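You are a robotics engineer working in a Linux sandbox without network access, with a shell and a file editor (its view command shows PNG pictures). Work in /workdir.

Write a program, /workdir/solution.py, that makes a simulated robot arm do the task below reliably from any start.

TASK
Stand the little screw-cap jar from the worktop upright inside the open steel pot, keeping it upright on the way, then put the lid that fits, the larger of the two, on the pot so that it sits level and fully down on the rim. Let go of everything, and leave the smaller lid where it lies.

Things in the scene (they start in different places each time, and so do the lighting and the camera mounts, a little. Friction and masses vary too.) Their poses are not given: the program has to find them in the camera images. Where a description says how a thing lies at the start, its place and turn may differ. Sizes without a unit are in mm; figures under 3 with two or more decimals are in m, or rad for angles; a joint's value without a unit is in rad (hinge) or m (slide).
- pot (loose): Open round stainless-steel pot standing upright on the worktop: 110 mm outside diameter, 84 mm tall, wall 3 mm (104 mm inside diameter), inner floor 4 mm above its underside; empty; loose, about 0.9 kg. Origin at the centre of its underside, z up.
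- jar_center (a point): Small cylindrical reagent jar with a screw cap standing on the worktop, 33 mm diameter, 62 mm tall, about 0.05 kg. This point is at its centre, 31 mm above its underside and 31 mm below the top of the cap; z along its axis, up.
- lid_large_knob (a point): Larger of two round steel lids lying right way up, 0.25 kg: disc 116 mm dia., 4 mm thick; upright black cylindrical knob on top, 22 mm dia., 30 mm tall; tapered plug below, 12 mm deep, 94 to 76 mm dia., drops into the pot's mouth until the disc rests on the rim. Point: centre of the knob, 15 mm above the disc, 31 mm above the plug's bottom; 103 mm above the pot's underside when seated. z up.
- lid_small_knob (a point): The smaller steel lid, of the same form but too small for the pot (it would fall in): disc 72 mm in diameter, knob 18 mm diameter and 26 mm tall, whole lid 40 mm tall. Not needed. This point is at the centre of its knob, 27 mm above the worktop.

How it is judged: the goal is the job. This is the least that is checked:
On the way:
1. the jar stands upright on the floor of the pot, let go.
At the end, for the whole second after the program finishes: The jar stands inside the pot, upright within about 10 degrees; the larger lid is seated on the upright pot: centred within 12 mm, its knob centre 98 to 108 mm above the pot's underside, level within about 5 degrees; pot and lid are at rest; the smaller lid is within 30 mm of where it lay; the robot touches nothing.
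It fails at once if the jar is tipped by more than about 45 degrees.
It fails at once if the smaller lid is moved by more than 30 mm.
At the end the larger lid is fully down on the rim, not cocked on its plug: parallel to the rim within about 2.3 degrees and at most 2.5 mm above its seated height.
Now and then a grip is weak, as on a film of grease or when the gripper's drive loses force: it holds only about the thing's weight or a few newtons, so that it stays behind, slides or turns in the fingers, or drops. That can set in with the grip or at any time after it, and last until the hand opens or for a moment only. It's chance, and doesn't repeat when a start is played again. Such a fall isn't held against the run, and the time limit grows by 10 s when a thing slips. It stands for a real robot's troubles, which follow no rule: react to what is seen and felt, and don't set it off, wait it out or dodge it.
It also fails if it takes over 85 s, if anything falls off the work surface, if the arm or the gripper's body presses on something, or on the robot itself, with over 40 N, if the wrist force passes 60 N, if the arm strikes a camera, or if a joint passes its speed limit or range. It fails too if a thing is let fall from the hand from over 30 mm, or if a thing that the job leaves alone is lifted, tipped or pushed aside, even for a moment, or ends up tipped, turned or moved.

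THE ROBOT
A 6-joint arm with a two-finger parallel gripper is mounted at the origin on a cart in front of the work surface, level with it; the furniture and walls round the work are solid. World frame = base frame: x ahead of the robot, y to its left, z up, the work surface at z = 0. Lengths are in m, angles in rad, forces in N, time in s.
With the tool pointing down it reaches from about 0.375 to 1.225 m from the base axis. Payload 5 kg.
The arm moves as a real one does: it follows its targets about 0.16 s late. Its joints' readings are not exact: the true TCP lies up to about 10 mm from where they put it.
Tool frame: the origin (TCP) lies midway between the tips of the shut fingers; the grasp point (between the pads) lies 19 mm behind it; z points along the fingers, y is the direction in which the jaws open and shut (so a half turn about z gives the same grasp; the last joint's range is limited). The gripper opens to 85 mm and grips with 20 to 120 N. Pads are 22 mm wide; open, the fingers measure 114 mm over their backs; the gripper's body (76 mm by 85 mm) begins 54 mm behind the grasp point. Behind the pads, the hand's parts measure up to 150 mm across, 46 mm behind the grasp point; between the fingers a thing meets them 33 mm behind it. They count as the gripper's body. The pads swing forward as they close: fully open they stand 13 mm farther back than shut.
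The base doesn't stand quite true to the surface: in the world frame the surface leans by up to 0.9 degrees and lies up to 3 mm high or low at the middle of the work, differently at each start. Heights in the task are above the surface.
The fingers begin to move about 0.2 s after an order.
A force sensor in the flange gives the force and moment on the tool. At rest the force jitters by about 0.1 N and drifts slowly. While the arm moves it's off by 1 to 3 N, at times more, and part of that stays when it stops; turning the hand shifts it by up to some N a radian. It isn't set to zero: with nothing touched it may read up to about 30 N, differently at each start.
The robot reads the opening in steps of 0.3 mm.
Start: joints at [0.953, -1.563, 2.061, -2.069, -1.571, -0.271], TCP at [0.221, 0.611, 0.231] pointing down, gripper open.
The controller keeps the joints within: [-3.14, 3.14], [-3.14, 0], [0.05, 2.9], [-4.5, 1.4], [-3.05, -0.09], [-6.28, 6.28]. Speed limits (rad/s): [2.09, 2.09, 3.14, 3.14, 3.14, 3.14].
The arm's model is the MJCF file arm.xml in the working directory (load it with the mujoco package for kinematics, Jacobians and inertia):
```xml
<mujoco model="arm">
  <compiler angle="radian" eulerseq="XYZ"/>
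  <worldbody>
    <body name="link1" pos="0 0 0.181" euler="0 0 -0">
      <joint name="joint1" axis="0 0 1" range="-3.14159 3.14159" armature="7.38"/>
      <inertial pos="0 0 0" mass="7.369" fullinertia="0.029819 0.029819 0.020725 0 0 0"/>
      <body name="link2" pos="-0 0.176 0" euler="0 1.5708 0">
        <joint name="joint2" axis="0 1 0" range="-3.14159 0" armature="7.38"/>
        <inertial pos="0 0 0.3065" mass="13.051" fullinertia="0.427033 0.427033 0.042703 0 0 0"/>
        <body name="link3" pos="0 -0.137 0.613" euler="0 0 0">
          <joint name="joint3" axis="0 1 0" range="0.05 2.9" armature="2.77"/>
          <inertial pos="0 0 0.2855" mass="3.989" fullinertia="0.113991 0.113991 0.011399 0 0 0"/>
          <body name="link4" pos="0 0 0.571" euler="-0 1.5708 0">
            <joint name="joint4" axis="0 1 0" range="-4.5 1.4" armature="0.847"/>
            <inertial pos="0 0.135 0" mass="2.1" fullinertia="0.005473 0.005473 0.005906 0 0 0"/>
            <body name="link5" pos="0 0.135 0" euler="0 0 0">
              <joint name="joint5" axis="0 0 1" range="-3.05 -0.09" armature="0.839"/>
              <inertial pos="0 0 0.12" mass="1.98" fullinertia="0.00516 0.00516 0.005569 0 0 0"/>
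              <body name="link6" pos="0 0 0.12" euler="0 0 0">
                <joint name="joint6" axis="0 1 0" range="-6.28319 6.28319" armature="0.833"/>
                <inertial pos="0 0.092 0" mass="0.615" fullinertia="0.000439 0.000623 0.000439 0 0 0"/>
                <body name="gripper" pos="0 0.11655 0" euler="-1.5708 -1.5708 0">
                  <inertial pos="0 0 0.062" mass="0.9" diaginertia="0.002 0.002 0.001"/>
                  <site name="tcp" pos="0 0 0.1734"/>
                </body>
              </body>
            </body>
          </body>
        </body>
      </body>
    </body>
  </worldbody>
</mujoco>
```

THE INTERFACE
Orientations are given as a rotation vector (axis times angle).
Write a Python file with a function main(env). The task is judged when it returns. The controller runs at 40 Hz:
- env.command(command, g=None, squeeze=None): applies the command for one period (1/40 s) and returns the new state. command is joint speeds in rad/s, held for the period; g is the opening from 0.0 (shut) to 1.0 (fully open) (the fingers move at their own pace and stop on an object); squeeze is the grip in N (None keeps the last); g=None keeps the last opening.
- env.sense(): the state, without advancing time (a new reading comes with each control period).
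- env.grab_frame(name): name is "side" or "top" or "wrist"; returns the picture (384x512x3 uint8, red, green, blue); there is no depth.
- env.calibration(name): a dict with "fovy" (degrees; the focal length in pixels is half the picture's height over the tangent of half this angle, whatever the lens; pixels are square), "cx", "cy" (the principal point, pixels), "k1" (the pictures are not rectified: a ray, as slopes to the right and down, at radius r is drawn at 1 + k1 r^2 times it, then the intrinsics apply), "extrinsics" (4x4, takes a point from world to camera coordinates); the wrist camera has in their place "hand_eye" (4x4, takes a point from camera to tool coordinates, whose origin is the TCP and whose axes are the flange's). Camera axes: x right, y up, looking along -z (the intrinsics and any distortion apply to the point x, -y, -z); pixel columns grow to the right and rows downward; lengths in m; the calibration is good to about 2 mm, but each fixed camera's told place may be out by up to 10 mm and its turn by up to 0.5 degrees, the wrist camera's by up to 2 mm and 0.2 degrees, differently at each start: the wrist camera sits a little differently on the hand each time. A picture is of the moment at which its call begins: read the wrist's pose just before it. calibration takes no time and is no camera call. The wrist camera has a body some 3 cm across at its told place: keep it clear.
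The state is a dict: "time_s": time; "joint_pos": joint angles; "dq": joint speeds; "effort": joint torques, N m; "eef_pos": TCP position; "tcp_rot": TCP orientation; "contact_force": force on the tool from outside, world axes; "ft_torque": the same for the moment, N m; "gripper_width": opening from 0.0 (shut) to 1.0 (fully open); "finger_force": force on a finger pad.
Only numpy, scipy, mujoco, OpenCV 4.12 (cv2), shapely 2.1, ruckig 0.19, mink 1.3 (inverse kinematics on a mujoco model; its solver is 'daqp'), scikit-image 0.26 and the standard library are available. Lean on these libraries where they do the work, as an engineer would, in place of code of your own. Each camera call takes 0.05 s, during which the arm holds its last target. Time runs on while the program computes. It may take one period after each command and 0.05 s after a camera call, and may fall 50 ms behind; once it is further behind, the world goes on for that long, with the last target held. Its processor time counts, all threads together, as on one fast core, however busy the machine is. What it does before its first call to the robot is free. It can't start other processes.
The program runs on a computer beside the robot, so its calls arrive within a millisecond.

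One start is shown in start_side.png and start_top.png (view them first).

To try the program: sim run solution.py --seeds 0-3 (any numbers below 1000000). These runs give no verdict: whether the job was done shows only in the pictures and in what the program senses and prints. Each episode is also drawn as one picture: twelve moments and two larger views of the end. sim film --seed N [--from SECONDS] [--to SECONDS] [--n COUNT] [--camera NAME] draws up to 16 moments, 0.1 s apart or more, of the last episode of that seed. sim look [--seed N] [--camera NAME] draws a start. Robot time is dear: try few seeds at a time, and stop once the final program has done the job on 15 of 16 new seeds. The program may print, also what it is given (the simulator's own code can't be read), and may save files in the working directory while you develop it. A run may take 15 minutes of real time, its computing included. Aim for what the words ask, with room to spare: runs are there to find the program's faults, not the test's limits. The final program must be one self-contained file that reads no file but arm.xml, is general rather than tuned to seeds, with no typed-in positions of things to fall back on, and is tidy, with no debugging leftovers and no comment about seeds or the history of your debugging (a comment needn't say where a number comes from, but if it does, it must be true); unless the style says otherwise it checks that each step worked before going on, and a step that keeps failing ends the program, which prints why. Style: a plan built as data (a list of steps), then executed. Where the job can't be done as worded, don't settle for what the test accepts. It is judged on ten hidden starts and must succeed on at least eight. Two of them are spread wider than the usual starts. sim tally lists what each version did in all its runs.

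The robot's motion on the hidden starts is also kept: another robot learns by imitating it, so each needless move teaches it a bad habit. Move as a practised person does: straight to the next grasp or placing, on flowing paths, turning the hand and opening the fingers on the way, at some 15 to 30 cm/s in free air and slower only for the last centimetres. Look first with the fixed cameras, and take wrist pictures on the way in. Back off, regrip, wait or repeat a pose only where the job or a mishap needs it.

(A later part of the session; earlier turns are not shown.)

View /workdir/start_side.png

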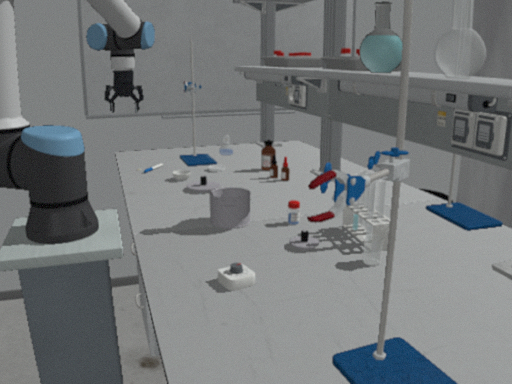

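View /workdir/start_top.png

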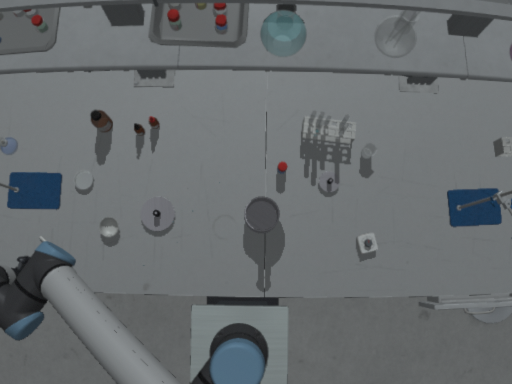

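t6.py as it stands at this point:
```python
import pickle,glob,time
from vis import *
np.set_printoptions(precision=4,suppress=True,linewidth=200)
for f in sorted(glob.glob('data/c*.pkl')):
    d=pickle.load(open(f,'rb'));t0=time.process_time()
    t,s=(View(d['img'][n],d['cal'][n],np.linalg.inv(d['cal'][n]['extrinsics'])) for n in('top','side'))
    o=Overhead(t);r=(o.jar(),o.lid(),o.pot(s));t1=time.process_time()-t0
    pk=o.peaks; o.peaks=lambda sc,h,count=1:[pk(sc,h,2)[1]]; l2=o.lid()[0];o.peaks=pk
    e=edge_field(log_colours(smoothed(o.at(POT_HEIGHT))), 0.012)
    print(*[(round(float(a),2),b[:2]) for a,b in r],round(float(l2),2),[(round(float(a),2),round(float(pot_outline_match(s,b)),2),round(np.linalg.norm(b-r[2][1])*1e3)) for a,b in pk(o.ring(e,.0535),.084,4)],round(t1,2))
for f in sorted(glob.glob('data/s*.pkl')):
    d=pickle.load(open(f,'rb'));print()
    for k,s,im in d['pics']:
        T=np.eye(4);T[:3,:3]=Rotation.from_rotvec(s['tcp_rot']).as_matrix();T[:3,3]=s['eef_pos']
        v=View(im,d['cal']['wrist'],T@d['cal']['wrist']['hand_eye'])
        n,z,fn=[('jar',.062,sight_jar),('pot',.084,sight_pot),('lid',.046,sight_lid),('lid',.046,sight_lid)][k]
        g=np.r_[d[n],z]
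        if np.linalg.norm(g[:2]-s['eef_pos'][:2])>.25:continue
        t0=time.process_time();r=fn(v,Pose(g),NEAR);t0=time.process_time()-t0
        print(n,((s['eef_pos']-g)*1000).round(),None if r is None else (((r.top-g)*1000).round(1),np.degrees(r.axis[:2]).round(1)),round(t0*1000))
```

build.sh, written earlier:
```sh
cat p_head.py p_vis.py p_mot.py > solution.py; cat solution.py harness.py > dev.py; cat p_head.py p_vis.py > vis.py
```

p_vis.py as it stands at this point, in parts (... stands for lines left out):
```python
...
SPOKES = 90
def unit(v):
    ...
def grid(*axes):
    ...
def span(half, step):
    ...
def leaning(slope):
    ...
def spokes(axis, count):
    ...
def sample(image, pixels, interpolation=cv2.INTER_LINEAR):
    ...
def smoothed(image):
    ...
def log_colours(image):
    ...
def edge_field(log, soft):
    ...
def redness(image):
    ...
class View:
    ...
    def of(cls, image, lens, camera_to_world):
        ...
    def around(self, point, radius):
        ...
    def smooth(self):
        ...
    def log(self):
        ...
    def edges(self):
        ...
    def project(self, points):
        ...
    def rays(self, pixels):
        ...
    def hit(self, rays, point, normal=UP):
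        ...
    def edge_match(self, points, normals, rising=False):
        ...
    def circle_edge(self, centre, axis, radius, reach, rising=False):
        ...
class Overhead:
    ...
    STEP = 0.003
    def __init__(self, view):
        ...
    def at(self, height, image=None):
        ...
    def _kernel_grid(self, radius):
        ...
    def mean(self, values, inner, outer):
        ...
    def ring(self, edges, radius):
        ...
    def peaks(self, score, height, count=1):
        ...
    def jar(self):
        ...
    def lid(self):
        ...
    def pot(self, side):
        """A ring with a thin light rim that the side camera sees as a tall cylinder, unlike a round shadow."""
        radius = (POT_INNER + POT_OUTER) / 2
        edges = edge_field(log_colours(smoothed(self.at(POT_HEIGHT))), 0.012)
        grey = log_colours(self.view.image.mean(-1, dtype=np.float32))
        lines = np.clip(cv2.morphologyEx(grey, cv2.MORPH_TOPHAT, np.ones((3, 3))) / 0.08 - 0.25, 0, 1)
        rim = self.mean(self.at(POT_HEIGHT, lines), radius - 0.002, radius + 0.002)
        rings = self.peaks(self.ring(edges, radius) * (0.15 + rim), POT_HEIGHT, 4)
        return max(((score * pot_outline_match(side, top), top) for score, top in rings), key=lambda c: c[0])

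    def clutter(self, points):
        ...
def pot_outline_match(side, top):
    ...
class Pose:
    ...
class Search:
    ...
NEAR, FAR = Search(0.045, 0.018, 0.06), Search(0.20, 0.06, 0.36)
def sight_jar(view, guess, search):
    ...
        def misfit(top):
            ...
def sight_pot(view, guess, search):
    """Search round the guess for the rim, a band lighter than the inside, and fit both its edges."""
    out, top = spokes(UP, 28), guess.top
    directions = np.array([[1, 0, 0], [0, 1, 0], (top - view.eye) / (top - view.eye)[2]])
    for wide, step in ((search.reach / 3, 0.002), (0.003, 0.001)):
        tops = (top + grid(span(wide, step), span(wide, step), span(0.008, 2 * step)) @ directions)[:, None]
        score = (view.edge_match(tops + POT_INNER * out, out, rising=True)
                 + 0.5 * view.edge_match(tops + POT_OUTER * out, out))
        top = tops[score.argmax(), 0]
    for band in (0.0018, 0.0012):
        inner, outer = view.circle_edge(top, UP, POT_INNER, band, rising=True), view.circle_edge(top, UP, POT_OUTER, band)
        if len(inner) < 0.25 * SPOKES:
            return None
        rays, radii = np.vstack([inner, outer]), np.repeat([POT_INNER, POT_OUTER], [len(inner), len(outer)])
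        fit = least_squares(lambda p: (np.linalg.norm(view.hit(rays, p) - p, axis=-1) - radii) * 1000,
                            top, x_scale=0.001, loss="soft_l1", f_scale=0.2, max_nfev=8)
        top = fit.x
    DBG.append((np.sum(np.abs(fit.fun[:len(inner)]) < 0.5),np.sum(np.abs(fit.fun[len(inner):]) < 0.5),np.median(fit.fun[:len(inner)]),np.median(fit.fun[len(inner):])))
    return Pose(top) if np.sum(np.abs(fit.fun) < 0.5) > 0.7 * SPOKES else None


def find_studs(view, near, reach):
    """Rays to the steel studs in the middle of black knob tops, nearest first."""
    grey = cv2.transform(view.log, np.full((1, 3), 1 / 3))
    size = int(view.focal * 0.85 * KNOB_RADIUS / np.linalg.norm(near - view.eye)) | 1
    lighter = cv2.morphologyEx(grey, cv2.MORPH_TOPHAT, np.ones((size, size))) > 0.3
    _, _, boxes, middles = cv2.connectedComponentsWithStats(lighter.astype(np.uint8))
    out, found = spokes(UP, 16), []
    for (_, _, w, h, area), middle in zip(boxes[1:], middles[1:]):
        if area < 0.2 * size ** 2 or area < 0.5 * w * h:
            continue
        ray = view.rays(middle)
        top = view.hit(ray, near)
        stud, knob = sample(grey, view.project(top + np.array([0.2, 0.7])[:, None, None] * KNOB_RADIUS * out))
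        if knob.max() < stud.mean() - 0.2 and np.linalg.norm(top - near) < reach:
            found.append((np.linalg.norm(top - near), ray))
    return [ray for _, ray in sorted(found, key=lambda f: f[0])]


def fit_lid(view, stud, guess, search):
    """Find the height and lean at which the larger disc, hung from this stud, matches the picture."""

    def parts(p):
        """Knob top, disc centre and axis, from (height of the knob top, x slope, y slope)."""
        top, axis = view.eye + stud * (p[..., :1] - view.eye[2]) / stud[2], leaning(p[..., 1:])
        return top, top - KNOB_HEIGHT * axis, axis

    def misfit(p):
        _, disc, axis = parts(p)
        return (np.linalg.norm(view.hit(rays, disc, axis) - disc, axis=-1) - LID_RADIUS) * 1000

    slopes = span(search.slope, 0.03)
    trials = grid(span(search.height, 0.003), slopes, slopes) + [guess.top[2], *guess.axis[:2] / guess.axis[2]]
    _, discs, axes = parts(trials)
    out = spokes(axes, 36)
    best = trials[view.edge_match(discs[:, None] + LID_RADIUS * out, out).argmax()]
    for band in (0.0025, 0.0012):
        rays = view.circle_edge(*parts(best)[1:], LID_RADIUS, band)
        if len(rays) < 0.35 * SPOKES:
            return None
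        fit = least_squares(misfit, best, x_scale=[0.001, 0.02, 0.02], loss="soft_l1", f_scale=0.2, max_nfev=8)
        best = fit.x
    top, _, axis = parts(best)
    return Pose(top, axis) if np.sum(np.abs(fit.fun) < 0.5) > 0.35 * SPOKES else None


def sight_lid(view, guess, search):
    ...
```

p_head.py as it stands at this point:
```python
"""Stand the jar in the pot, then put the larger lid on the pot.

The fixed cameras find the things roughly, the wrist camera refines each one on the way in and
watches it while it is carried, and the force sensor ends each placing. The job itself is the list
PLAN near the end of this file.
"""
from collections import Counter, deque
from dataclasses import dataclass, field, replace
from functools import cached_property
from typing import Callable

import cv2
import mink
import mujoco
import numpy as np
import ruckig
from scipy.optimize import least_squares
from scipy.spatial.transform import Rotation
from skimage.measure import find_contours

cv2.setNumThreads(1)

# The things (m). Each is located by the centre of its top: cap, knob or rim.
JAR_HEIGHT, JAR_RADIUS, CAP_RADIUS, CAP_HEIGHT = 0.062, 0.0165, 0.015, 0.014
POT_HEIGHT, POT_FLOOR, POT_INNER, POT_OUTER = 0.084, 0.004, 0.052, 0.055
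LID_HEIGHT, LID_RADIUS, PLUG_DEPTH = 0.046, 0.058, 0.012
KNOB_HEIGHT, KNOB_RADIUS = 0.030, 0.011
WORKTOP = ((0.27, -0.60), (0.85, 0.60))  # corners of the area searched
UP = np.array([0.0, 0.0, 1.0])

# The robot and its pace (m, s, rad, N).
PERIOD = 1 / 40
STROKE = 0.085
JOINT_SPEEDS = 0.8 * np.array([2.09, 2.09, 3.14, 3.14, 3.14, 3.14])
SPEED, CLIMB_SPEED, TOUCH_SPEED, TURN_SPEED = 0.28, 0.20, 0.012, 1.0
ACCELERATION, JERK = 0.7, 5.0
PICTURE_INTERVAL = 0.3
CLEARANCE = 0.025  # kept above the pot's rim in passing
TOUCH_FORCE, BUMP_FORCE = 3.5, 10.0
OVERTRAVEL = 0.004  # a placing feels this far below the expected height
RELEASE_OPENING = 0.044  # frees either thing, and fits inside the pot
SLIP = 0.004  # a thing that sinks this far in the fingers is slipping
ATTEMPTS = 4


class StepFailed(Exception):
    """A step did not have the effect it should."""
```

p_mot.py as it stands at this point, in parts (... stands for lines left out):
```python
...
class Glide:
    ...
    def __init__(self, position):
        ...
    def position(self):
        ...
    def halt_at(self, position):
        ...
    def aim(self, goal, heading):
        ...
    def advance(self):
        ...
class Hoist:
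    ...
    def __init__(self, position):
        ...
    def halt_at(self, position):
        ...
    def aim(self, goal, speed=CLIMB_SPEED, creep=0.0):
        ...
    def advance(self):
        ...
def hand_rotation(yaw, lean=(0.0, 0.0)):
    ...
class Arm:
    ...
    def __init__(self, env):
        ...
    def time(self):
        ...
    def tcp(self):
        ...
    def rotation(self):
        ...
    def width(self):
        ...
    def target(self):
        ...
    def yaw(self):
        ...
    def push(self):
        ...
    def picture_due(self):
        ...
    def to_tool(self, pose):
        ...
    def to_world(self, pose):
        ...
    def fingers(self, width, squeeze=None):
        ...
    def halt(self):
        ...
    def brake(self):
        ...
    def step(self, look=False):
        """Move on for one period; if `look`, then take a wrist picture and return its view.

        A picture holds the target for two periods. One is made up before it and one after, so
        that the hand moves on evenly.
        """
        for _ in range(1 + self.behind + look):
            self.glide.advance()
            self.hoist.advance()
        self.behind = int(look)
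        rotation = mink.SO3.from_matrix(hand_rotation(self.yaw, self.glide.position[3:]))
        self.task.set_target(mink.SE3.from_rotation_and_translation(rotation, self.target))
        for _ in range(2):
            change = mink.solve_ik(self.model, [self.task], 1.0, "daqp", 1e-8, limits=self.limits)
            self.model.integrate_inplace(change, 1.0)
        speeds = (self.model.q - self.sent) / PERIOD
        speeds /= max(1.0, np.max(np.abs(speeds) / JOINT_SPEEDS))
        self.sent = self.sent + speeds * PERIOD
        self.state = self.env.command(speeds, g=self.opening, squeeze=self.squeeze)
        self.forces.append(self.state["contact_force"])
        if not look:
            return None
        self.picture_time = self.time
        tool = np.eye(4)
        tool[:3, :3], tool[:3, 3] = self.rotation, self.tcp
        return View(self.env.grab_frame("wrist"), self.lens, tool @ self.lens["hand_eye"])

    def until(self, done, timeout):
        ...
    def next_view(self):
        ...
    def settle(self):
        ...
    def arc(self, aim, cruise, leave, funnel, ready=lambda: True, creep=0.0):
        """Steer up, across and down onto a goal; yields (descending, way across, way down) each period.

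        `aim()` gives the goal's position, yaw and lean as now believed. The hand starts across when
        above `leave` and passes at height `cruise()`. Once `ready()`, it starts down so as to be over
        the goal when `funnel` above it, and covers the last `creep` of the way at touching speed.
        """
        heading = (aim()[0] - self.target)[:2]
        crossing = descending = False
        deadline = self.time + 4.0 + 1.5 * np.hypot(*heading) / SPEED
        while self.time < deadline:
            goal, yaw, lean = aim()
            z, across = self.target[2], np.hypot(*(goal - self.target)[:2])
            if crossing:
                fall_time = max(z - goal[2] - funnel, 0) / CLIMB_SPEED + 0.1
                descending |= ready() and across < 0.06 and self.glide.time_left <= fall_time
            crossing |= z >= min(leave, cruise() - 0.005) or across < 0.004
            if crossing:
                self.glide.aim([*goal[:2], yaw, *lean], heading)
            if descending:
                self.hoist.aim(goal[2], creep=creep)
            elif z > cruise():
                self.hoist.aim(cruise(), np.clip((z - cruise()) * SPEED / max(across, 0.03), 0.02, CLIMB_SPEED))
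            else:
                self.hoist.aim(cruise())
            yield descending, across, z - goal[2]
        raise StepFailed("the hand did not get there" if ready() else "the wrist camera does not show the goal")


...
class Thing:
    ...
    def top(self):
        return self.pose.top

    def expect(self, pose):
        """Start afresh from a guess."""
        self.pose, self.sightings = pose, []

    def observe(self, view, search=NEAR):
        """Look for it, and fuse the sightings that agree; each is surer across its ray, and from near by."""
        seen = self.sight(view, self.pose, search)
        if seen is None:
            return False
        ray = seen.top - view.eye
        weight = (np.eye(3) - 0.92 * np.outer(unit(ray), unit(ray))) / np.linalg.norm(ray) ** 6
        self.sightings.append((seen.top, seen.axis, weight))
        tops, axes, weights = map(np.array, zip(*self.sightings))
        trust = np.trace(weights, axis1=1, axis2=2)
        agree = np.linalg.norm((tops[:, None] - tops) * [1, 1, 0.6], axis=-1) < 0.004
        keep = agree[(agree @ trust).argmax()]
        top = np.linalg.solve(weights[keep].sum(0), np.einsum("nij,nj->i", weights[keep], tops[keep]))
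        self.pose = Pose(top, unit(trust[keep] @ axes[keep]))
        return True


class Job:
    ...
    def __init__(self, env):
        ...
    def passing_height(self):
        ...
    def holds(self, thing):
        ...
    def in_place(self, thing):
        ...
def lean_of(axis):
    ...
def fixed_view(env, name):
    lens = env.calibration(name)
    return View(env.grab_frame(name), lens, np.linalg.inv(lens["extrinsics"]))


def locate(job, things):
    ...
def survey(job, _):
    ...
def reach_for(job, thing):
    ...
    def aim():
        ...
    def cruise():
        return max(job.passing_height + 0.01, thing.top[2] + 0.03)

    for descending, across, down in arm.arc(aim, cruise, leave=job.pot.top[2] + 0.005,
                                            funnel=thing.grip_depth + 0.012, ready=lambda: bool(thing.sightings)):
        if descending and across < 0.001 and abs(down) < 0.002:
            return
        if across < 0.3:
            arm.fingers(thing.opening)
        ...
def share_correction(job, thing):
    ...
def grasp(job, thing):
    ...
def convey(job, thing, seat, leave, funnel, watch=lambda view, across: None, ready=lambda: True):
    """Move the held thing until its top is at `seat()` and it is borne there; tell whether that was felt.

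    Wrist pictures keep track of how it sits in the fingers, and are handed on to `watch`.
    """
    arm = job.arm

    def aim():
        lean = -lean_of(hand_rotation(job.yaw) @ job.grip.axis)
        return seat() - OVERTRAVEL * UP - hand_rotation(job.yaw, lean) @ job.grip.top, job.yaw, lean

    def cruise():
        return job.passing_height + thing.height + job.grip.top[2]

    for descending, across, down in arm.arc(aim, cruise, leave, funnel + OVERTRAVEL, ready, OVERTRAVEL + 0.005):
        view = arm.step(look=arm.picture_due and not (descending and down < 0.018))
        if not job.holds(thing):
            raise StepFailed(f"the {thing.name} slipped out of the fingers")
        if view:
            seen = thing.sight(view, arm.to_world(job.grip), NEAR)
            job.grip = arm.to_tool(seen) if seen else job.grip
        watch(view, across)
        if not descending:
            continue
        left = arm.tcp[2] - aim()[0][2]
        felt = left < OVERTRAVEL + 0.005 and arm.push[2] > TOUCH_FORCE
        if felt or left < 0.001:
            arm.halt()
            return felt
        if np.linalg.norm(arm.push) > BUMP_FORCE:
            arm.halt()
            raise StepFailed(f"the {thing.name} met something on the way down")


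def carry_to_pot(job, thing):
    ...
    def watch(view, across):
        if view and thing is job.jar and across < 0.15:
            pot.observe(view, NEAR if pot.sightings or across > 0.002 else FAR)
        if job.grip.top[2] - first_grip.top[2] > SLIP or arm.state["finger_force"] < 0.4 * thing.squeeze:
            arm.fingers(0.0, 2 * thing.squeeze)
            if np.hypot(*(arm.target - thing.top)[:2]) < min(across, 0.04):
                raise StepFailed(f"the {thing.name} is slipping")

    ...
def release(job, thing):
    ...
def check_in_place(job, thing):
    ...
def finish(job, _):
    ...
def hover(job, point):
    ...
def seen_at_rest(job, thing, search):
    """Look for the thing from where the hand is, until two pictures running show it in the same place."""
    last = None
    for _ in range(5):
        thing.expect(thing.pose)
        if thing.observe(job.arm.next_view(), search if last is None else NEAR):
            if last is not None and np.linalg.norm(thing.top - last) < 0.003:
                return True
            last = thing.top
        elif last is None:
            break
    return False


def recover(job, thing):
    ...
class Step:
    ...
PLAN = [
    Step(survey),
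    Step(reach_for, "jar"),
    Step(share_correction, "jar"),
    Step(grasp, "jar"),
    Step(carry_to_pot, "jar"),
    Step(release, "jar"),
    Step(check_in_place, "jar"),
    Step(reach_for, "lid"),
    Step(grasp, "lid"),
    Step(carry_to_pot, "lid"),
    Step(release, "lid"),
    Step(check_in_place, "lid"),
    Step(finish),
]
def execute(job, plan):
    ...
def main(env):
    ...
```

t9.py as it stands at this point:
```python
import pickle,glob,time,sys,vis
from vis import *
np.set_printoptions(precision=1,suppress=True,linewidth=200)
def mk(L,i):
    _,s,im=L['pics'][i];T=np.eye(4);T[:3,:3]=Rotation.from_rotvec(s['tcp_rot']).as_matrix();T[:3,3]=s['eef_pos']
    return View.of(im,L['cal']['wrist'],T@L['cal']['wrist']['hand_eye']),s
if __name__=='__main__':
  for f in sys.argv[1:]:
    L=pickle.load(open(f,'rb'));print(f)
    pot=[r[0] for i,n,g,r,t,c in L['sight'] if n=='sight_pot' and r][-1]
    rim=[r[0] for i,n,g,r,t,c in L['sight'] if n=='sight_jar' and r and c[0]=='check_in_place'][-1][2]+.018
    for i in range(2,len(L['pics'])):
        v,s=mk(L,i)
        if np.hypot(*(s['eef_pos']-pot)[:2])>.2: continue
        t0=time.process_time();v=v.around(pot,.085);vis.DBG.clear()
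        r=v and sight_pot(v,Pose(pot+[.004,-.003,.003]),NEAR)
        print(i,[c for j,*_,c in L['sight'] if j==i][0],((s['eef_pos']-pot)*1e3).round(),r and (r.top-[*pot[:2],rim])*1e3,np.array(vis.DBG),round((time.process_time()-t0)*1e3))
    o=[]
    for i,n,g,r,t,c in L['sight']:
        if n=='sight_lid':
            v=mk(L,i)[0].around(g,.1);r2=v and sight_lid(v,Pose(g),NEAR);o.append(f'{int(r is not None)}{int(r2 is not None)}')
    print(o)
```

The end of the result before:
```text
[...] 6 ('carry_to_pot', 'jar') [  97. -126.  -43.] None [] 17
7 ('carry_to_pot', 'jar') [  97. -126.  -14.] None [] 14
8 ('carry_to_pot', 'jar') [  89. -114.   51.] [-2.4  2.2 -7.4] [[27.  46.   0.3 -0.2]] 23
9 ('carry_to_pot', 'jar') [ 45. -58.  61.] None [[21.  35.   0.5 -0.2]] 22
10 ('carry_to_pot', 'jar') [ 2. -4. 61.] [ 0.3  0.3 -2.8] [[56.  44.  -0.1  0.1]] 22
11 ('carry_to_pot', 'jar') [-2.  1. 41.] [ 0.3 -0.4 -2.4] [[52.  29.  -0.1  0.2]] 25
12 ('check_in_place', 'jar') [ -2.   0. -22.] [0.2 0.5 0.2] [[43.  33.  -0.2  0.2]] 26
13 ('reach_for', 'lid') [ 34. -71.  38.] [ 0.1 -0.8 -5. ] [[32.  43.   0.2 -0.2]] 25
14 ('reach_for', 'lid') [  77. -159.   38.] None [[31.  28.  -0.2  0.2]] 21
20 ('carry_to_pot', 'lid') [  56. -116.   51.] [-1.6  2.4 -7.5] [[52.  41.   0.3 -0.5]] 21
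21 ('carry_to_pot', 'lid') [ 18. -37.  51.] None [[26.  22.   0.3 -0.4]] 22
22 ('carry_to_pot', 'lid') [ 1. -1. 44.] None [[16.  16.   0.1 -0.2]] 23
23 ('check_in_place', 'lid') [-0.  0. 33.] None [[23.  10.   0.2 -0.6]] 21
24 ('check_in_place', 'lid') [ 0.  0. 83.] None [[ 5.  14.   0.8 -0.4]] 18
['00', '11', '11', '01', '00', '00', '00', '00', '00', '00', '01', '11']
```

```bash
cd /workdir; cat > t10.py <<'E'
from t9 import *
T=[]
for f,ids in (('data/r8261872712591.pkl',(13,16,17,20,23)),('data/r8257735361675.pkl',(26,29))):
  L=pickle.load(open(f,'rb'))
  for i,n,g,r,t,c in L['sight']:
    if n=='sight_lid' and i in ids:
        v=mk(L,i)[0].around(g,.03)
        if not v: continue
        grey=v.log.mean(-1);size=int(v.focal*.85*KNOB_RADIUS/np.linalg.norm(g-v.eye))|1
        th=cv2.morphologyEx(grey,cv2.MORPH_TOPHAT,np.ones((size,size)))
        print(i,size,len(find_studs(v,g,.045)))
        T.append(np.vstack([cv2.resize(x.clip(0,255).astype(np.uint8),(280,280),interpolation=0) for x in ((grey-3)*100,th*250,(th>.3)*255)]))
cv2.imwrite('pics/a.png',np.hstack(T))
E
python3 t10.py
```

View /workdir/pics/a.png

```text
16 19 1
17 19 0
20 19 0
23 17 1
26 9 0
29 19 1
```

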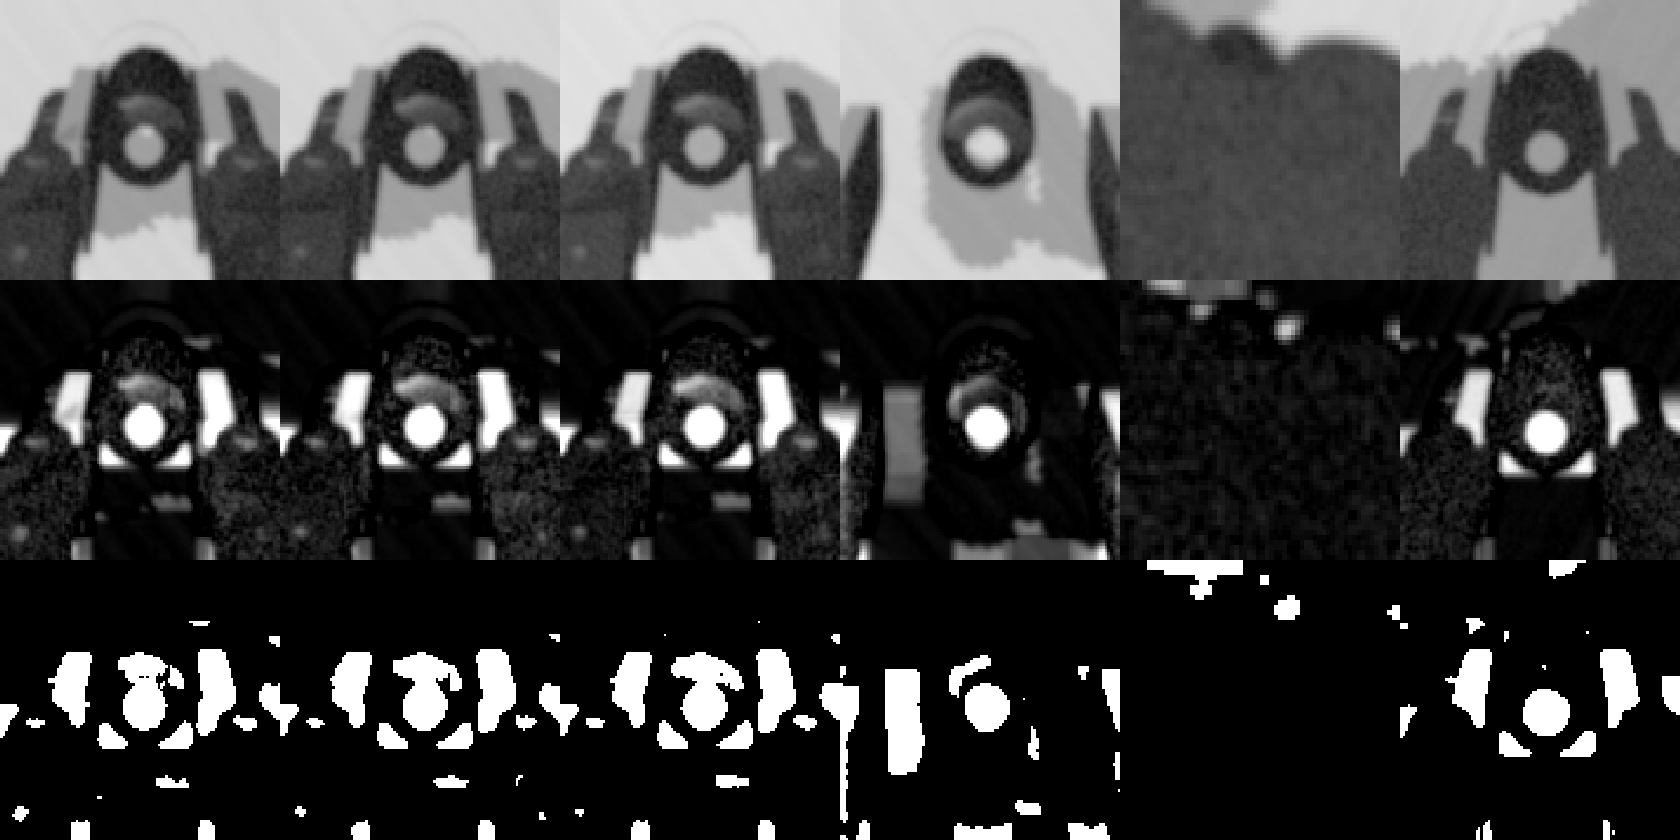

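```bash
cd /workdir; python3 - <<'E'
s=open('p_vis.py').read()
a=s.index('def find_studs');b=s.index('def fit_lid')
s=s[:a]+'''def find_studs(view, near, reach):
    """Rays to the round steel studs in the middle of black knob tops, nearest first."""
    grey = cv2.transform(view.log, np.full((1, 3), 1 / 3))
    radius = view.focal * STUD_RADIUS / np.linalg.norm(near - view.eye)
    lighter = cv2.morphologyEx(grey, cv2.MORPH_TOPHAT, np.ones((int(2.2 * radius) | 1,) * 2))
    blobs = cv2.SimpleBlobDetector_Params()
    blobs.minThreshold, blobs.maxThreshold, blobs.thresholdStep, blobs.blobColor = 60, 220, 25, 255
    blobs.minArea, blobs.maxArea, blobs.minDistBetweenBlobs = radius ** 2, 7 * radius ** 2, radius
    blobs.filterByCircularity, blobs.minCircularity, blobs.minConvexity = True, 0.75, 0.9
    out, found = spokes(UP, 16), []
    for blob in cv2.SimpleBlobDetector_create(blobs).detect(cv2.convertScaleAbs(lighter, alpha=250)):
        ray = view.rays(np.array(blob.pt))
        top = view.hit(ray, near)
        stud, knob = sample(grey, view.project(top + np.array([0.2, 0.7])[:, None, None] * KNOB_RADIUS * out))
        if knob.max() < stud.mean() - 0.1 and np.linalg.norm(top - near) < reach:
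            found.append((np.linalg.norm(top - near), ray))
    return [ray for _, ray in sorted(found, key=lambda f: f[0])]


'''+s[b:]
s=s.replace("> 0.7 * SPOKES","> 0.6 * SPOKES")
s=s.replace('''        inner, outer = view.circle_edge(top, UP, POT_INNER, band, rising=True), view.circle_edge(top, UP, POT_OUTER, band)
''','''        inner = view.circle_edge(top, UP, RIM_INNER, band, rising=True)
        outer = view.circle_edge(top, UP, RIM_OUTER, band)
''').replace("[POT_INNER, POT_OUTER]","[RIM_INNER, RIM_OUTER]").replace("tops + POT_INNER * out, out","tops + RIM_INNER * out, out").replace("tops + POT_OUTER * out, out","tops + RIM_OUTER * out, out").replace("(POT_INNER + POT_OUTER)","(RIM_INNER + RIM_OUTER)").replace("POT_OUTER","POT_RADIUS")
open('p_vis.py','w').write(s)
s=open('p_head.py').read()
s=s.replace("POT_HEIGHT, POT_FLOOR, POT_INNER, POT_OUTER = 0.084, 0.004, 0.052, 0.055","POT_HEIGHT, POT_RADIUS, POT_FLOOR = 0.084, 0.055, 0.004\nRIM_INNER, RIM_OUTER = 0.0517, 0.0554  # radii of the rim's edges as they look from above")
s=s.replace("KNOB_HEIGHT, KNOB_RADIUS = 0.030, 0.011","KNOB_HEIGHT, KNOB_RADIUS, STUD_RADIUS = 0.030, 0.011, 0.0044")
open('p_head.py','w').write(s)
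s=open('p_mot.py').read().replace("POT_OUTER","POT_RADIUS").replace("return View(","return View.of(")
s=s.replace('''    def observe(self, view, search=NEAR):''','''    def seen_in(self, view, guess, search=NEAR):
        """Its pose according to one wrist picture, or None."""
        part = view.around(guess.top, self.radius + search.reach)
        return self.sight(part, guess, search) if part else None

    def observe(self, view, search=NEAR):''').replace("self.sight(view, self.pose, search)","self.seen_in(view, self.pose, search)").replace("thing.sight(view, arm.to_world(job.grip), NEAR)","thing.seen_in(view, arm.to_world(job.grip))")
s=s.replace('''            if crossing:
                fall_time = max(z - goal[2] - funnel, 0) / CLIMB_SPEED + 0.1
                descending |= ready() and across < 0.06 and self.glide.time_left <= fall_time
            crossing |= z >= min(leave, cruise() - 0.005) or across < 0.004
''','''            fall_time = max(z - goal[2] - funnel, 0) / CLIMB_SPEED + 0.1
            arriving = crossing and across < 0.06 and self.glide.time_left <= fall_time
            descending |= ready() and (arriving or across < 0.005)
            crossing |= descending or z >= min(leave, cruise() - 0.005)
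''')
s=s.replace("        if across < 0.3:\n","        if across < 0.3 and down > thing.grip_depth:\n")
s=s.replace('''        if view and thing is job.jar and across < 0.15:
''','''        if view and across < 0.15 and (thing is job.jar or (across > 0.06 and not pot.sightings)):
''')
s=s.replace('''    """Look for the thing from where the hand is, until two pictures running show it in the same place."""
    last = None
    for _ in range(5):
        thing.expect(thing.pose)
        if thing.observe(job.arm.next_view(), search if last is None else NEAR):
            if last is not None and np.linalg.norm(thing.top - last) < 0.003:
                return True
            last = thing.top
        elif last is None:
            break
    return False
''','''    """Look for the thing from where the hand is, until a picture shows it where it was last thought to be."""
    for _ in range(5):
        before = thing.top
        thing.expect(thing.pose)
        if not thing.observe(job.arm.next_view(), search):
            return False
        if np.linalg.norm(thing.top - before) < 0.004:
            return True
        search = NEAR
    return False
''')
open('p_mot.py','w').write(s)
E
sh build.sh; export OMP_NUM_THREADS=1 OPENBLAS_NUM_THREADS=1; python3 t9.py data/r82*.pkl | grep -E "^\[|carry_to_pot', 'jar"; sed -i 's/View(/View.of(/g' t6.py;  python3 t6.py | sed 's/array//g' | grep ^lid | cut -c1-80
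```

```text
9 ('carry_to_pot', 'jar') [  19. -134.   66.] [-0.5  2.8 -6.5] [[28.  38.  -0.2  0.1]] 20
10 ('carry_to_pot', 'jar') [  5. -41.  66.] [ 0.4  0.6 -3.6] [[37.  44.  -0.1  0.2]] 16
11 ('carry_to_pot', 'jar') [-4. -4. 65.] [ 0.9 -0.   0.7] [[30.  51.   0.2 -0.1]] 19
12 ('carry_to_pot', 'jar') [-1.  0. 43.] [ 0.8  0.2 -0.9] [[31. 51.  0. -0.]] 26
['01', '11', '11', '11', '11', '11', '11', '11', '11']
6 ('carry_to_pot', 'jar') [142. 109. -41.] None [] 0
7 ('carry_to_pot', 'jar') [142. 109. -12.] None [] 0
8 ('carry_to_pot', 'jar') [131. 100.  53.] None [] 16
9 ('carry_to_pot', 'jar') [69. 51. 67.] [ 0.2  1.4 -4. ] [[25.  32.  -0.3  0.1]] 25
10 ('carry_to_pot', 'jar') [13.  8. 66.] [0.8 0.1 0.3] [[44.  55.  -0.2  0.2]] 30
11 ('carry_to_pot', 'jar') [ 3.  0. 66.] [ 0.9 -0.2 -0. ] [[60.  40.  -0.3  0.3]] 23
12 ('carry_to_pot', 'jar') [ 0. -1. 27.] [ 0.7  0.3 -2. ] [[70.  26.  -0.2  0.4]] 25
['11', '11', '11', '11', '11', '11', '11', '11', '11', '11', '11']
19 ('carry_to_pot', 'jar') [ 33. 186.  71.] None [[24.  23.  -0.2  0.2]] 17
20 ('carry_to_pot', 'jar') [20. 97. 71.] None [[14.  35.  -0.4  0.1]] 18
21 ('carry_to_pot', 'jar') [ 8. 29. 71.] [0.5 1.1 5.1] [[24.  35.  -0.1 -0. ]] 19
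22 ('carry_to_pot', 'jar') [ 1.  3. 54.] [ 0.6  0.  -3. ] [[60.  29.  -0.1  0. ]] 22
23 ('carry_to_pot', 'jar') [-1.  0. -6.] [ 0.5 -0.5 -2.5] [[39.  32.   0.2 -0.2]] 18
['11', '00', '11', '11', '01', '11', '11', '11', '11', '11', '11']
6 ('carry_to_pot', 'jar') [  97. -126.  -43.] None [] 19
7 ('carry_to_pot', 'jar') [  97. -126.  -14.] None [] 18
8 ('carry_to_pot', 'jar') [  89. -114.   51.] [-2.5  2.4 -7.4] [[34.  39.   0.3 -0.1]] 27
9 ('carry_to_pot', 'jar') [ 45. -58.  61.] [-1.5  1.4 -7.6] [[21.  42.   0.8 -0.3]] 27
10 ('carry_to_pot', 'jar') [ 2. -4. 61.] [ 0.3  0.6 -1.3] [[56.  45.  -0.   0.1]] 28
11 ('carry_to_pot', 'jar') [-2.  1. 41.] [ 0.3 -0.2 -2.4] [[63.  40.   0.1 -0.1]] 29
['00', '10', '11', '01', '01', '01', '01', '01', '01', '01', '01', '11']
lid [ 50. 187. 104.] None 6
lid [ 42. 154.  99.] None 5
lid [23. 85. 88.] (([ 0.2, -2.5, 10.1]), ([ 0.7, -2. ])) 28
lid [ 6. 22. 78.] (([-2.8, -3. ,  4.9]), ([-0.5,  0.3])) 24
lid [ 0.  1. 74.] (([-3. , -2.8,  3.9]), ([-0.3,  0.2])) 22
lid [ 0. -0. 74.] (([-3. , -2.8,  4.2]), ([-0.4,  0.5])) 21
lid [ 0. -0. 74.] (([-3. , -2.7,  4.1]), ([-0.3,  0.7])) 23
lid [ 0. -0. 72.] (([-3.1, -2.8,  4.2]), ([-0.4,  0.7])) 22
lid [ 0. -0. 54.] (([-2.9, -2.6,  4.7]), ([-0.3,  0.3])) 23
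lid [-0.  0. 30.] (([-2.8, -2.5,  5.3]), ([-0.6,  0.1])) 23
lid [-0.  0. 24.] (([-1.8, -2.1,  8. ]), ([-1.4, -0.2])) 24
lid [-0.  0. 24.] (([-2.8, -2.5,  5.5]), ([-0.4,  0.2])) 27
lid [  92. -226.  104.] (([ 17.3, -15.7,   4.4]), ([-0.4,  1.5])) 16
lid [  83. -204.  101.] (([ 17.2, -15.4,   4.7]), ([-0.4,  1.5])) 15
lid [  61. -147.   94.] (([ 17.3, -15. ,   5.4]), ([-0.7,  1.3])) 17
lid [ 32. -76.  84.] (([ 17.7, -14.5,   6.5]), ([-0.6,  1.2])) 16
lid [  9. -22.  77.] (([ 17.5, -14.1,   6.2]), ([-0.8,  0.1])) 14
lid [ 1. -2. 74.] (([ 17.5, -14. ,   6.5]), ([-0.9, -0.6])) 17
lid [ 0. -0. 74.] (([ 17.4, -13.9,   6.5]), ([-0.8, -0.6])) 16
lid [ 0.  0. 74.] (([ 17.5, -13.9,   6.6]), ([-0.8, -0.7])) 15
lid [ 0.  0. 72.] (([ 17.3, -14. ,   6.4]), ([-0.9, -0.7])) 17
lid [ 0.  0. 54.] (([ 17.2, -13.9,   6.4]), ([-0.8, -0.5])) 20
lid [ 0. -0. 30.] (([ 17.1, -13.7,   6.5]), ([-0.7, -0.4])) 18
lid [ 0. -0. 24.] (([ 17. , -13.8,   6.3]), ([-0.9, -0.4])) 15
lid [ 0.  0. 24.] (([ 17. , -13.8,   6.2]), ([-0.9, -0.5])) 15
lid [-105.  -90.  103.] (([-0.1,  4. , -0.6]), ([-0.3,  0.2])) 20
lid [-69. -60.  94.] (([-0.8,  2.8,  4.9]), ([-1.6,  0.8])) 21
lid [-17. -15.  79.] (([-0.7,  3.4,  5.3]), ([-2.5, -0.2])) 21
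lid [-1. -0. 74.] (([-0.8,  3.5,  4.9]), ([-2.3, -0.2])) 24
lid [-0. -0. 74.] (([-0.8,  3.5,  5.1]), ([-2.2, -0.2])) 21
lid [ 0.  0. 72.] (([-0.9,  3.5,  4.8]), ([-2.5, -0. ])) 18
lid [ 0. -0. 54.] (([-0.9,  3.8,  5. ]), ([-2.2, -0. ])) 16
lid [-0.  0. 30.] (([-1.1,  3.8,  4.5]), ([-2.4, -0.1])) 17
lid [-0.  0. 24.] (([-1. ,  3.9,  4.8]), ([-2.3, -0.1])) 17
lid [ 0.  0. 24.] (([-1.1,  3.9,  4.7]), ([-2.3, -0.1])) 19
lid [-103.  216.   98.] None 4
lid [-72. 151.  91.] (([-5. , -7.1,  8.9]), ([-0.7, -1.1])) 21
lid [-39.  82.  83.] (([-4.9, -8.5,  6.8]), ([-0.8, -1.2])) 17
lid [-14.  29.  77.] (([-5. , -8.5,  5.7]), ([-1.7,  0.2])) 17
lid [-2.  4. 74.] (([-5.3, -8.1,  4. ]), ([-1.1,  0.3])) 17
lid [-0.  0. 74.] (([-5.9, -7.5,  3.3]), ([-1.5,  0.8])) 19
lid [-0.  0. 74.] (([-5.7, -7.5,  3.4]), ([-1.4,  0.9])) 18
lid [ 0. -0. 72.] (([-5.7, -7.8,  3.5]), ([-1.4,  0.3])) 22
lid [ 0. -0. 54.] (([-6. , -7.7,  2.8]), ([-1.2,  0.2])) 19
lid [-0.  0. 30.] (([-5.9, -7.8,  3.3]), ([-1.3, -0.3])) 18
lid [-0.  0. 24.] (([-6.1, -7.8,  3.1]), ([-1.4, -0.2])) 19
lid [-0.  0. 24.] (([-6.1, -7.8,  3.2]), ([-1.4, -0.3])) 18
```

```bash
cd /workdir; python3 - <<'E'
s=open('p_vis.py').read()
s=''.join(l for l in s.splitlines(True) if 'DBG' not in l)
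open('p_vis.py','w').write(s)
s=open('p_mot.py').read()
s=s.replace("ready, OVERTRAVEL + 0.005):","ready, OVERTRAVEL + CREEP):").replace("left < OVERTRAVEL + 0.005 and","left < OVERTRAVEL + CREEP + 0.003 and")
open('p_mot.py','w').write(s)
s=open('p_head.py').read()
s=s.replace("OVERTRAVEL = 0.004  # a placing feels this far below the expected height","CREEP, OVERTRAVEL = 0.006, 0.004  # a placing feels its way from this far above to this far below the seat")
open('p_head.py','w').write(s)
E
sh build.sh; sim run dev.py --seeds 4-11 > o.txt; cut -c1-190 o.txt | grep -v -E " grasp |drawn"
```

```text
seed 4: ran (16.35 s, 0.33 s of it while the program computed)
  peaks (forces smoothed over 0.04 s; joint_speed as a share of its limit): {'wrist_N': 16.68, 'joint_speed': 0.32}
  printed:
     0.00- 0.00 survey  tcp [220.9 611.3 231.3] w 85.1 ff 0 push [0. 0. 0.] yaw -1
     0.00- 3.91 reach_for jar tcp [701.5 -37.5  61.2] w 60.1 ff 0 push [-0.9 -0.2 -3.2] top [702.  -37.3  66.6] n 3 lean [0. 0.]
     4.33- 7.80 carry_to_pot jar tcp [444.3 -70.9  50.4] w 32.0 ff 31 push [ 0.1  2.6 10.2] grip [  1.5   0.3 -24. ] pot [445.8 -71.1  92.3] 3
     8.05- 8.35 check_in_place jar tcp [444.1 -70.9  67. ] w 44.0 ff 0 push [-0.5  0.  -1.5] top [445.4 -71.2  73. ] n 1 lean [0. 0.] rel [-0.4 -0.  -1.3]
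     8.35-10.40 reach_for lid tcp [546.7 253.1  42.9] w 44.0 ff 0 push [ 0.1 -0.1 -1.6] top [546.4 253.5  52. ] n 3 lean [-1.   0.5]
    10.78-14.07 carry_to_pot lid tcp [447.  -71.  102.7] w 20.6 ff 40 push [0.3 0.9 5.2] grip [ -1.2   0.1 -21.3] pot [445.8 -71.1  92.3] 3
    14.32-14.60 check_in_place lid tcp [446.8 -70.9 115.5] w 44.0 ff 0 push [-0.4 -0.6 -1.9] top [446.7 -71.1 125. ] n 1 lean [-0.7  0.8] rel [ 0.9  0.1 -1.4]
    Done: the jar stands in the pot and the lid is on.
    data/r8547327077952.pkl
seed 5: ran (14.37 s, 0.27 s of it while the program computed)
  peaks (forces smoothed over 0.04 s; joint_speed as a share of its limit): {'wrist_N': 13.95, 'joint_speed': 0.27}
  printed:
     0.00- 0.00 survey  tcp [220.9 611.3 231.4] w 85.1 ff 0 push [0. 0. 0.] yaw -3
     0.00- 3.29 reach_for jar tcp [583.5 146.5  61. ] w 60.1 ff 0 push [-1.2  0.3 -0.7] top [583.5 146.8  66. ] n 3 lean [0. 0.]
     3.72- 6.77 carry_to_pot jar tcp [563.3 -86.   46. ] w 32.0 ff 30 push [-0.1 -0.4  6.4] grip [  1.4   0.7 -24.2] pot [564.8 -86.8  88.3] 4
     7.02- 7.32 check_in_place jar tcp [563.1 -85.9  62.7] w 44.0 ff 0 push [-0.5  0.4 -0.8] top [564.  -87.   68.6] n 1 lean [0. 0.] rel [-0.7 -0.2 -1.6]
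     7.32- 8.89 reach_for lid tcp [ 576.4 -294.7   42.5] w 44.0 ff 0 push [-0.1 -0.1 -1.4] top [ 576.4 -294.6   48.8] n 4 lean [-1.3 -0.2]
     9.27-12.09 carry_to_pot lid tcp [565.8 -86.2 100.5] w 20.3 ff 40 push [-1.7  0.9 11.4] grip [ -1.2   0.6 -19.6] pot [564.8 -86.8  88.3] 4
    12.34-12.62 check_in_place lid tcp [565.5 -86.1 113.2] w 44.0 ff 0 push [ 0.3 -0.1 -1.7] top [564.7 -87.1 120. ] n 1 lean [-1.1 -0.1] rel [-0.1 -0.3 -2.3]
    Done: the jar stands in the pot and the lid is on.
    data/r8538713342561.pkl
seed 6: ran (17.87 s, 0.44 s of it while the program computed)
  peaks (forces smoothed over 0.04 s; joint_speed as a share of its limit): {'wrist_N': 15.43, 'joint_speed': 0.28}
  printed:
     0.00- 0.00 survey  tcp [221.  611.3 231.4] w 85.1 ff 0 push [0. 0. 0.] yaw 5
     0.00- 3.35 reach_for jar tcp [570.8  88.2  65.4] w 60.1 ff 0 push [ 0.   0.4 -1.2] top [570.4  88.5  68.4] n 3 lean [0. 0.]
     3.77- 6.83 carry_to_pot jar tcp [449.2 -15.3  51.9] w 31.7 ff 31 push [0.4 1.6 7.6] grip [  1.6   0.8 -24.4] pot [450.9 -16.   94.3] 3
     7.08- 7.38 check_in_place jar tcp [449.  -15.2  68.5] w 44.0 ff 0 push [ 0.3 -0.1 -1.8] top [450.2 -16.   74.5] n 1 lean [0. 0.] rel [-0.6 -0.  -1.8]
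     7.38- 9.93 reach_for lid tcp [ 558.1 -410.9   48.9] w 44.0 ff 0 push [-0.8  0.7 -1.3] top [ 558.  -411.    56.7] n 3 lean [-0.3 -0.1]
    10.30-10.65 carry_to_pot lid tcp [ 557.8 -410.7   58.6] w 18.7 ff 39 push [ 0.4 -2.5 -5.1] grip [-0.2  0.8 -5.9] pot [450.9 -16.   94.3] 3
    carry_to_pot: the lid is slipping
    10.65-11.15 recover lid tcp [ 557.6 -409.1  102.5] w 32.0 ff 0 push [ 0.3  0.4 -1. ] top [ 556.6 -408.7   56. ] n 1 lean [-0.5  0.7]
    11.15-11.68 reach_for lid tcp [ 556.6 -408.7   49. ] w 44.0 ff 0 push [ 0.6 -0.6 -1.7] top [ 556.5 -408.6   55.7] n 2 lean [-0.5  0.7]
    12.05-15.53 carry_to_pot lid tcp [451.4 -15.1 105.8] w 20.3 ff 41 push [-2.   0.9 13.2] grip [ -0.7   0.7 -21. ] pot [450.9 -16.   94.3] 3
    15.78-16.05 check_in_place lid tcp [451.2 -15.  118.5] w 44.0 ff 0 push [-1.3  0.  -1.9] top [451.3 -16.1 127.5] n 1 lean [-1.3  0.3] rel [ 0.5 -0.1 -0.8]
    Done: the jar stands in the pot and the lid is on.
    data/r8568769306368.pkl
seed 7: ran (17.12 s, 0.29 s of it while the program computed)
  peaks (forces smoothed over 0.04 s; joint_speed as a share of its limit): {'wrist_N': 18.29, 'joint_speed': 0.33}
  printed:
     0.00- 0.00 survey  tcp [221.  611.3 231.3] w 85.1 ff 0 push [ 0. -0. -0.] yaw -16
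     0.00- 4.92 reach_for jar tcp [ 586.2 -391.5   60.8] w 60.1 ff 0 push [-0.3 -0.6 -2. ] top [ 586.6 -391.2   65.1] n 3 lean [0. 0.]
     5.34- 9.32 carry_to_pot jar tcp [467.4  33.4  50.9] w 31.7 ff 31 push [-2.4 -0.4 13.8] grip [  1.6  -0.3 -23.6] pot [469.   33.3  92.4] 4
     9.57- 9.87 check_in_place jar tcp [467.2  33.4  67.5] w 44.0 ff 0 push [ 0.6  0.4 -2.2] top [468.5  33.   73.8] n 1 lean [0. 0.] rel [-0.5 -0.3 -0.7]
     9.87-11.57 reach_for lid tcp [685.  -14.9  47.3] w 44.0 ff 0 push [-0.7 -0.6 -2.2] top [685.1 -14.8  55.9] n 2 lean [-1.6  0.3]
    11.94-14.79 carry_to_pot lid tcp [469.8  32.6 102.9] w 20.3 ff 41 push [-2.7  0.6 14.6] grip [ -1.   -0.5 -21.4] pot [469.   33.3  92.4] 4
    15.04-15.32 check_in_place lid tcp [469.5  32.7 115.8] w 44.0 ff 0 push [ 0.2  0.4 -1.7] top [469.4  32.9 125. ] n 1 lean [-1.6  0.1] rel [ 0.4 -0.4 -1.5]
    Done: the jar stands in the pot and the lid is on.
    data/r8551474959741.pkl
seed 8: ran (15.63 s, 0.23 s of it while the program computed)
  peaks (forces smoothed over 0.04 s; joint_speed as a share of its limit): {'wrist_N': 17.13, 'joint_speed': 0.28}
  printed:
     0.00- 0.00 survey  tcp [220.9 611.3 231.4] w 85.1 ff 0 push [-0.  0.  0.] yaw -5
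     0.00- 4.11 reach_for jar tcp [ 619.7 -121.3   61.3] w 60.1 ff 0 push [-1.4  0.7 -2.7] top [ 619.9 -120.4   66.5] n 3 lean [0. 0.]
     4.53- 7.38 carry_to_pot jar tcp [477.7  41.5  49.1] w 31.7 ff 31 push [-2.3  0.4 12. ] grip [  1.1  -0.4 -23.3] pot [478.9  41.8  90.4] 3
     7.63- 7.93 check_in_place jar tcp [477.4  41.5  65.7] w 44.0 ff 0 push [-0.1 -0.4 -2.4] top [478.1  41.7  71.4] n 1 lean [0. 0.] rel [-0.8 -0.1 -1. ]
     7.93- 9.81 reach_for lid tcp [ 601.7 -228.7   44.5] w 44.0 ff 0 push [ 0.5 -0.3 -0.8] top [ 601.5 -227.    50.7] n 3 lean [-0.   0.4]
    10.18-13.36 carry_to_pot lid tcp [479.7  41.1  99.6] w 20.6 ff 40 push [-0.2  0.1  3. ] grip [ -1.2  -0.7 -21.8] pot [478.9  41.8  90.4] 3
    13.61-13.91 check_in_place lid tcp [479.5  41.1 116.2] w 44.0 ff 0 push [ 0.2  1.2 -0.7] top [478.6  41.7 121.7] n 1 lean [-0.7  1.1] rel [-0.3 -0.1 -2.7]
    Done: the jar stands in the pot and the lid is on.
    data/r8629355260361.pkl
seed 9: ran (18.99 s, 0.27 s of it while the program computed)
  peaks (forces smoothed over 0.04 s; joint_speed as a share of its limit): {'wrist_N': 19.21, 'joint_speed': 0.29}
  printed:
     0.00- 0.00 survey  tcp [220.9 611.3 231.3] w 85.1 ff 0 push [0. 0. 0.] yaw -7
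     0.00- 4.44 reach_for jar tcp [ 602.7 -168.9   58.6] w 60.1 ff 0 push [ 0.4  0.1 -2.4] top [ 602.6 -168.7   65.2] n 3 lean [0. 0.]
     4.87- 5.39 carry_to_pot jar tcp [ 602.5 -168.4  103. ] w 32.3 ff 12 push [ 1.3 -0.2  0.1] grip [  1.4   1.  -24.3] pot [506.6 -39.7  87.2] 0
    carry_to_pot: the jar is slipping
     5.39- 7.67 recover jar tcp [ 601.6 -167.6   38. ] w 42.1 ff 0 push [-0.  -0.3 -0.9] top [ 602.4 -167.8   68. ] n 1 lean [0. 0.]
     7.67- 7.84 reach_for jar tcp [ 601.6 -167.5   39.3] w 44.0 ff 0 push [ 0.2 -0.  -1.2] top [ 602.4 -167.8   68. ] n 1 lean [0. 0.]
     8.14-10.82 carry_to_pot jar tcp [503.5 -37.   50.1] w 31.7 ff 32 push [-1.7  1.3 15.2] grip [  0.3   1.1 -22.5] pot [503.5 -38.   90.5] 3
    11.07-11.37 check_in_place jar tcp [503.4 -37.   66.7] w 44.0 ff 0 push [ 0.1 -0.8 -2. ] top [503.5 -38.1  72.6] n 1 lean [0. 0.] rel [-0.1 -0.1  0. ]
    11.37-13.24 reach_for lid tcp [660.7 207.2  40.8] w 44.0 ff 0 push [-0.7 -1.1 -1.8] top [660.3 207.4  49.5] n 3 lean [-1.   1.3]
    13.62-16.72 carry_to_pot lid tcp [505.5 -37.4 100.8] w 20.6 ff 40 push [-0.3  1.1  5.2] grip [ -1.8   0.9 -21.8] pot [503.5 -38.   90.5] 3
    16.97-17.27 check_in_place lid tcp [505.3 -37.3 117.4] w 44.0 ff 0 push [-0.1  1.1 -2. ] top [504.6 -38.  123.9] n 1 lean [-0.9  1.5] rel [ 1.1  0.  -0.6]
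    Done: the jar stands in the pot and the lid is on.
    data/r8656553259634.pkl
seed 10: ran (15.48 s, 0.56 s of it while the program computed)
  peaks (forces smoothed over 0.04 s; joint_speed as a share of its limit): {'wrist_N': 18.26, 'joint_speed': 0.26}
  printed:
     0.00- 0.00 survey  tcp [220.9 611.3 231.3] w 85.1 ff 0 push [ 0. -0.  0.] yaw 8
     0.00- 3.17 reach_for jar tcp [622.  158.9  61.5] w 60.1 ff 0 push [-0.9 -0.3 -1.5] top [622.1 158.8  68. ] n 3 lean [0. 0.]
     3.59- 7.25 carry_to_pot jar tcp [440.9   1.3  50.8] w 31.7 ff 31 push [-0.6  1.  12.9] grip [  1.5  -1.  -23.1] pot [442.    2.5  91.9] 3
     7.50- 7.80 check_in_place jar tcp [440.7   1.3  67.5] w 44.0 ff 0 push [ 0.3  0.5 -2.8] top [441.9   2.3  73. ] n 1 lean [0. 0.] rel [-0.2 -0.2 -1. ]
     7.80- 9.68 reach_for lid tcp [ 480.  -283.4   42.6] w 44.0 ff 0 push [ 0.   1.3 -1.6] top [ 479.8 -283.    51.6] n 3 lean [-0.3  0.5]
    10.05-13.15 carry_to_pot lid tcp [442.6   1.5 102.6] w 20.6 ff 41 push [-2.6  1.3 12.4] grip [ -0.5  -1.1 -21.2] pot [442.    2.5  91.9] 3
    13.40-13.68 check_in_place lid tcp [442.3   1.6 115.4] w 44.0 ff 0 push [-0.8  0.1 -2.3] top [442.1   2.3 124. ] n 1 lean [-0.7  0.3] rel [ 0.  -0.2 -1.9]
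    Done: the jar stands in the pot and the lid is on.
    data/r8608848914532.pkl
seed 11: ran (13.43 s, 0.28 s of it while the program computed)
  peaks (forces smoothed over 0.04 s; joint_speed as a share of its limit): {'wrist_N': 17.43, 'joint_speed': 0.31}
  printed:
     0.00- 0.00 survey  tcp [220.9 611.4 231.4] w 85.1 ff 0 push [0. 0. 0.] yaw 15
     0.00- 2.91 reach_for jar tcp [497.9 271.6  57.1] w 60.1 ff 0 push [-0.7  0.9 -1.5] top [497.8 271.8  61.4] n 3 lean [0. 0.]
     3.33- 6.06 carry_to_pot jar tcp [429.1  40.3  44.6] w 31.7 ff 31 push [-0.3  1.9  8. ] grip [  0.2   0.8 -22.7] pot [429.6  39.7  85.3] 4
     6.31- 6.61 check_in_place jar tcp [428.8  40.3  61.2] w 44.0 ff 0 push [ 0.   0.7 -2.1] top [429.4  39.6  68.2] n 1 lean [0. 0.] rel [-0.2 -0.   0.9]
     6.61- 8.08 reach_for lid tcp [609.   18.8  39.6] w 44.0 ff 0 push [-0.8  0.  -1.5] top [609.1  18.9  46.7] n 1 lean [-3.1  1.7]
     8.46-11.16 carry_to_pot lid tcp [433.   41.3  94.3] w 20.6 ff 40 push [-0.7  1.2  4.1] grip [ -3.9   0.5 -22.7] pot [429.6  39.7  85.3] 4
    11.41-11.71 check_in_place lid tcp [432.8  41.3 110.9] w 44.0 ff 0 push [ 0.2  0.1 -1.5] top [429.8  39.8 118.8] n 1 lean [-1.3  0.5] rel [ 0.2  0.1 -0.5]
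    Done: the jar stands in the pot and the lid is on.
    data/r8629598349570.pkl
8 run
```

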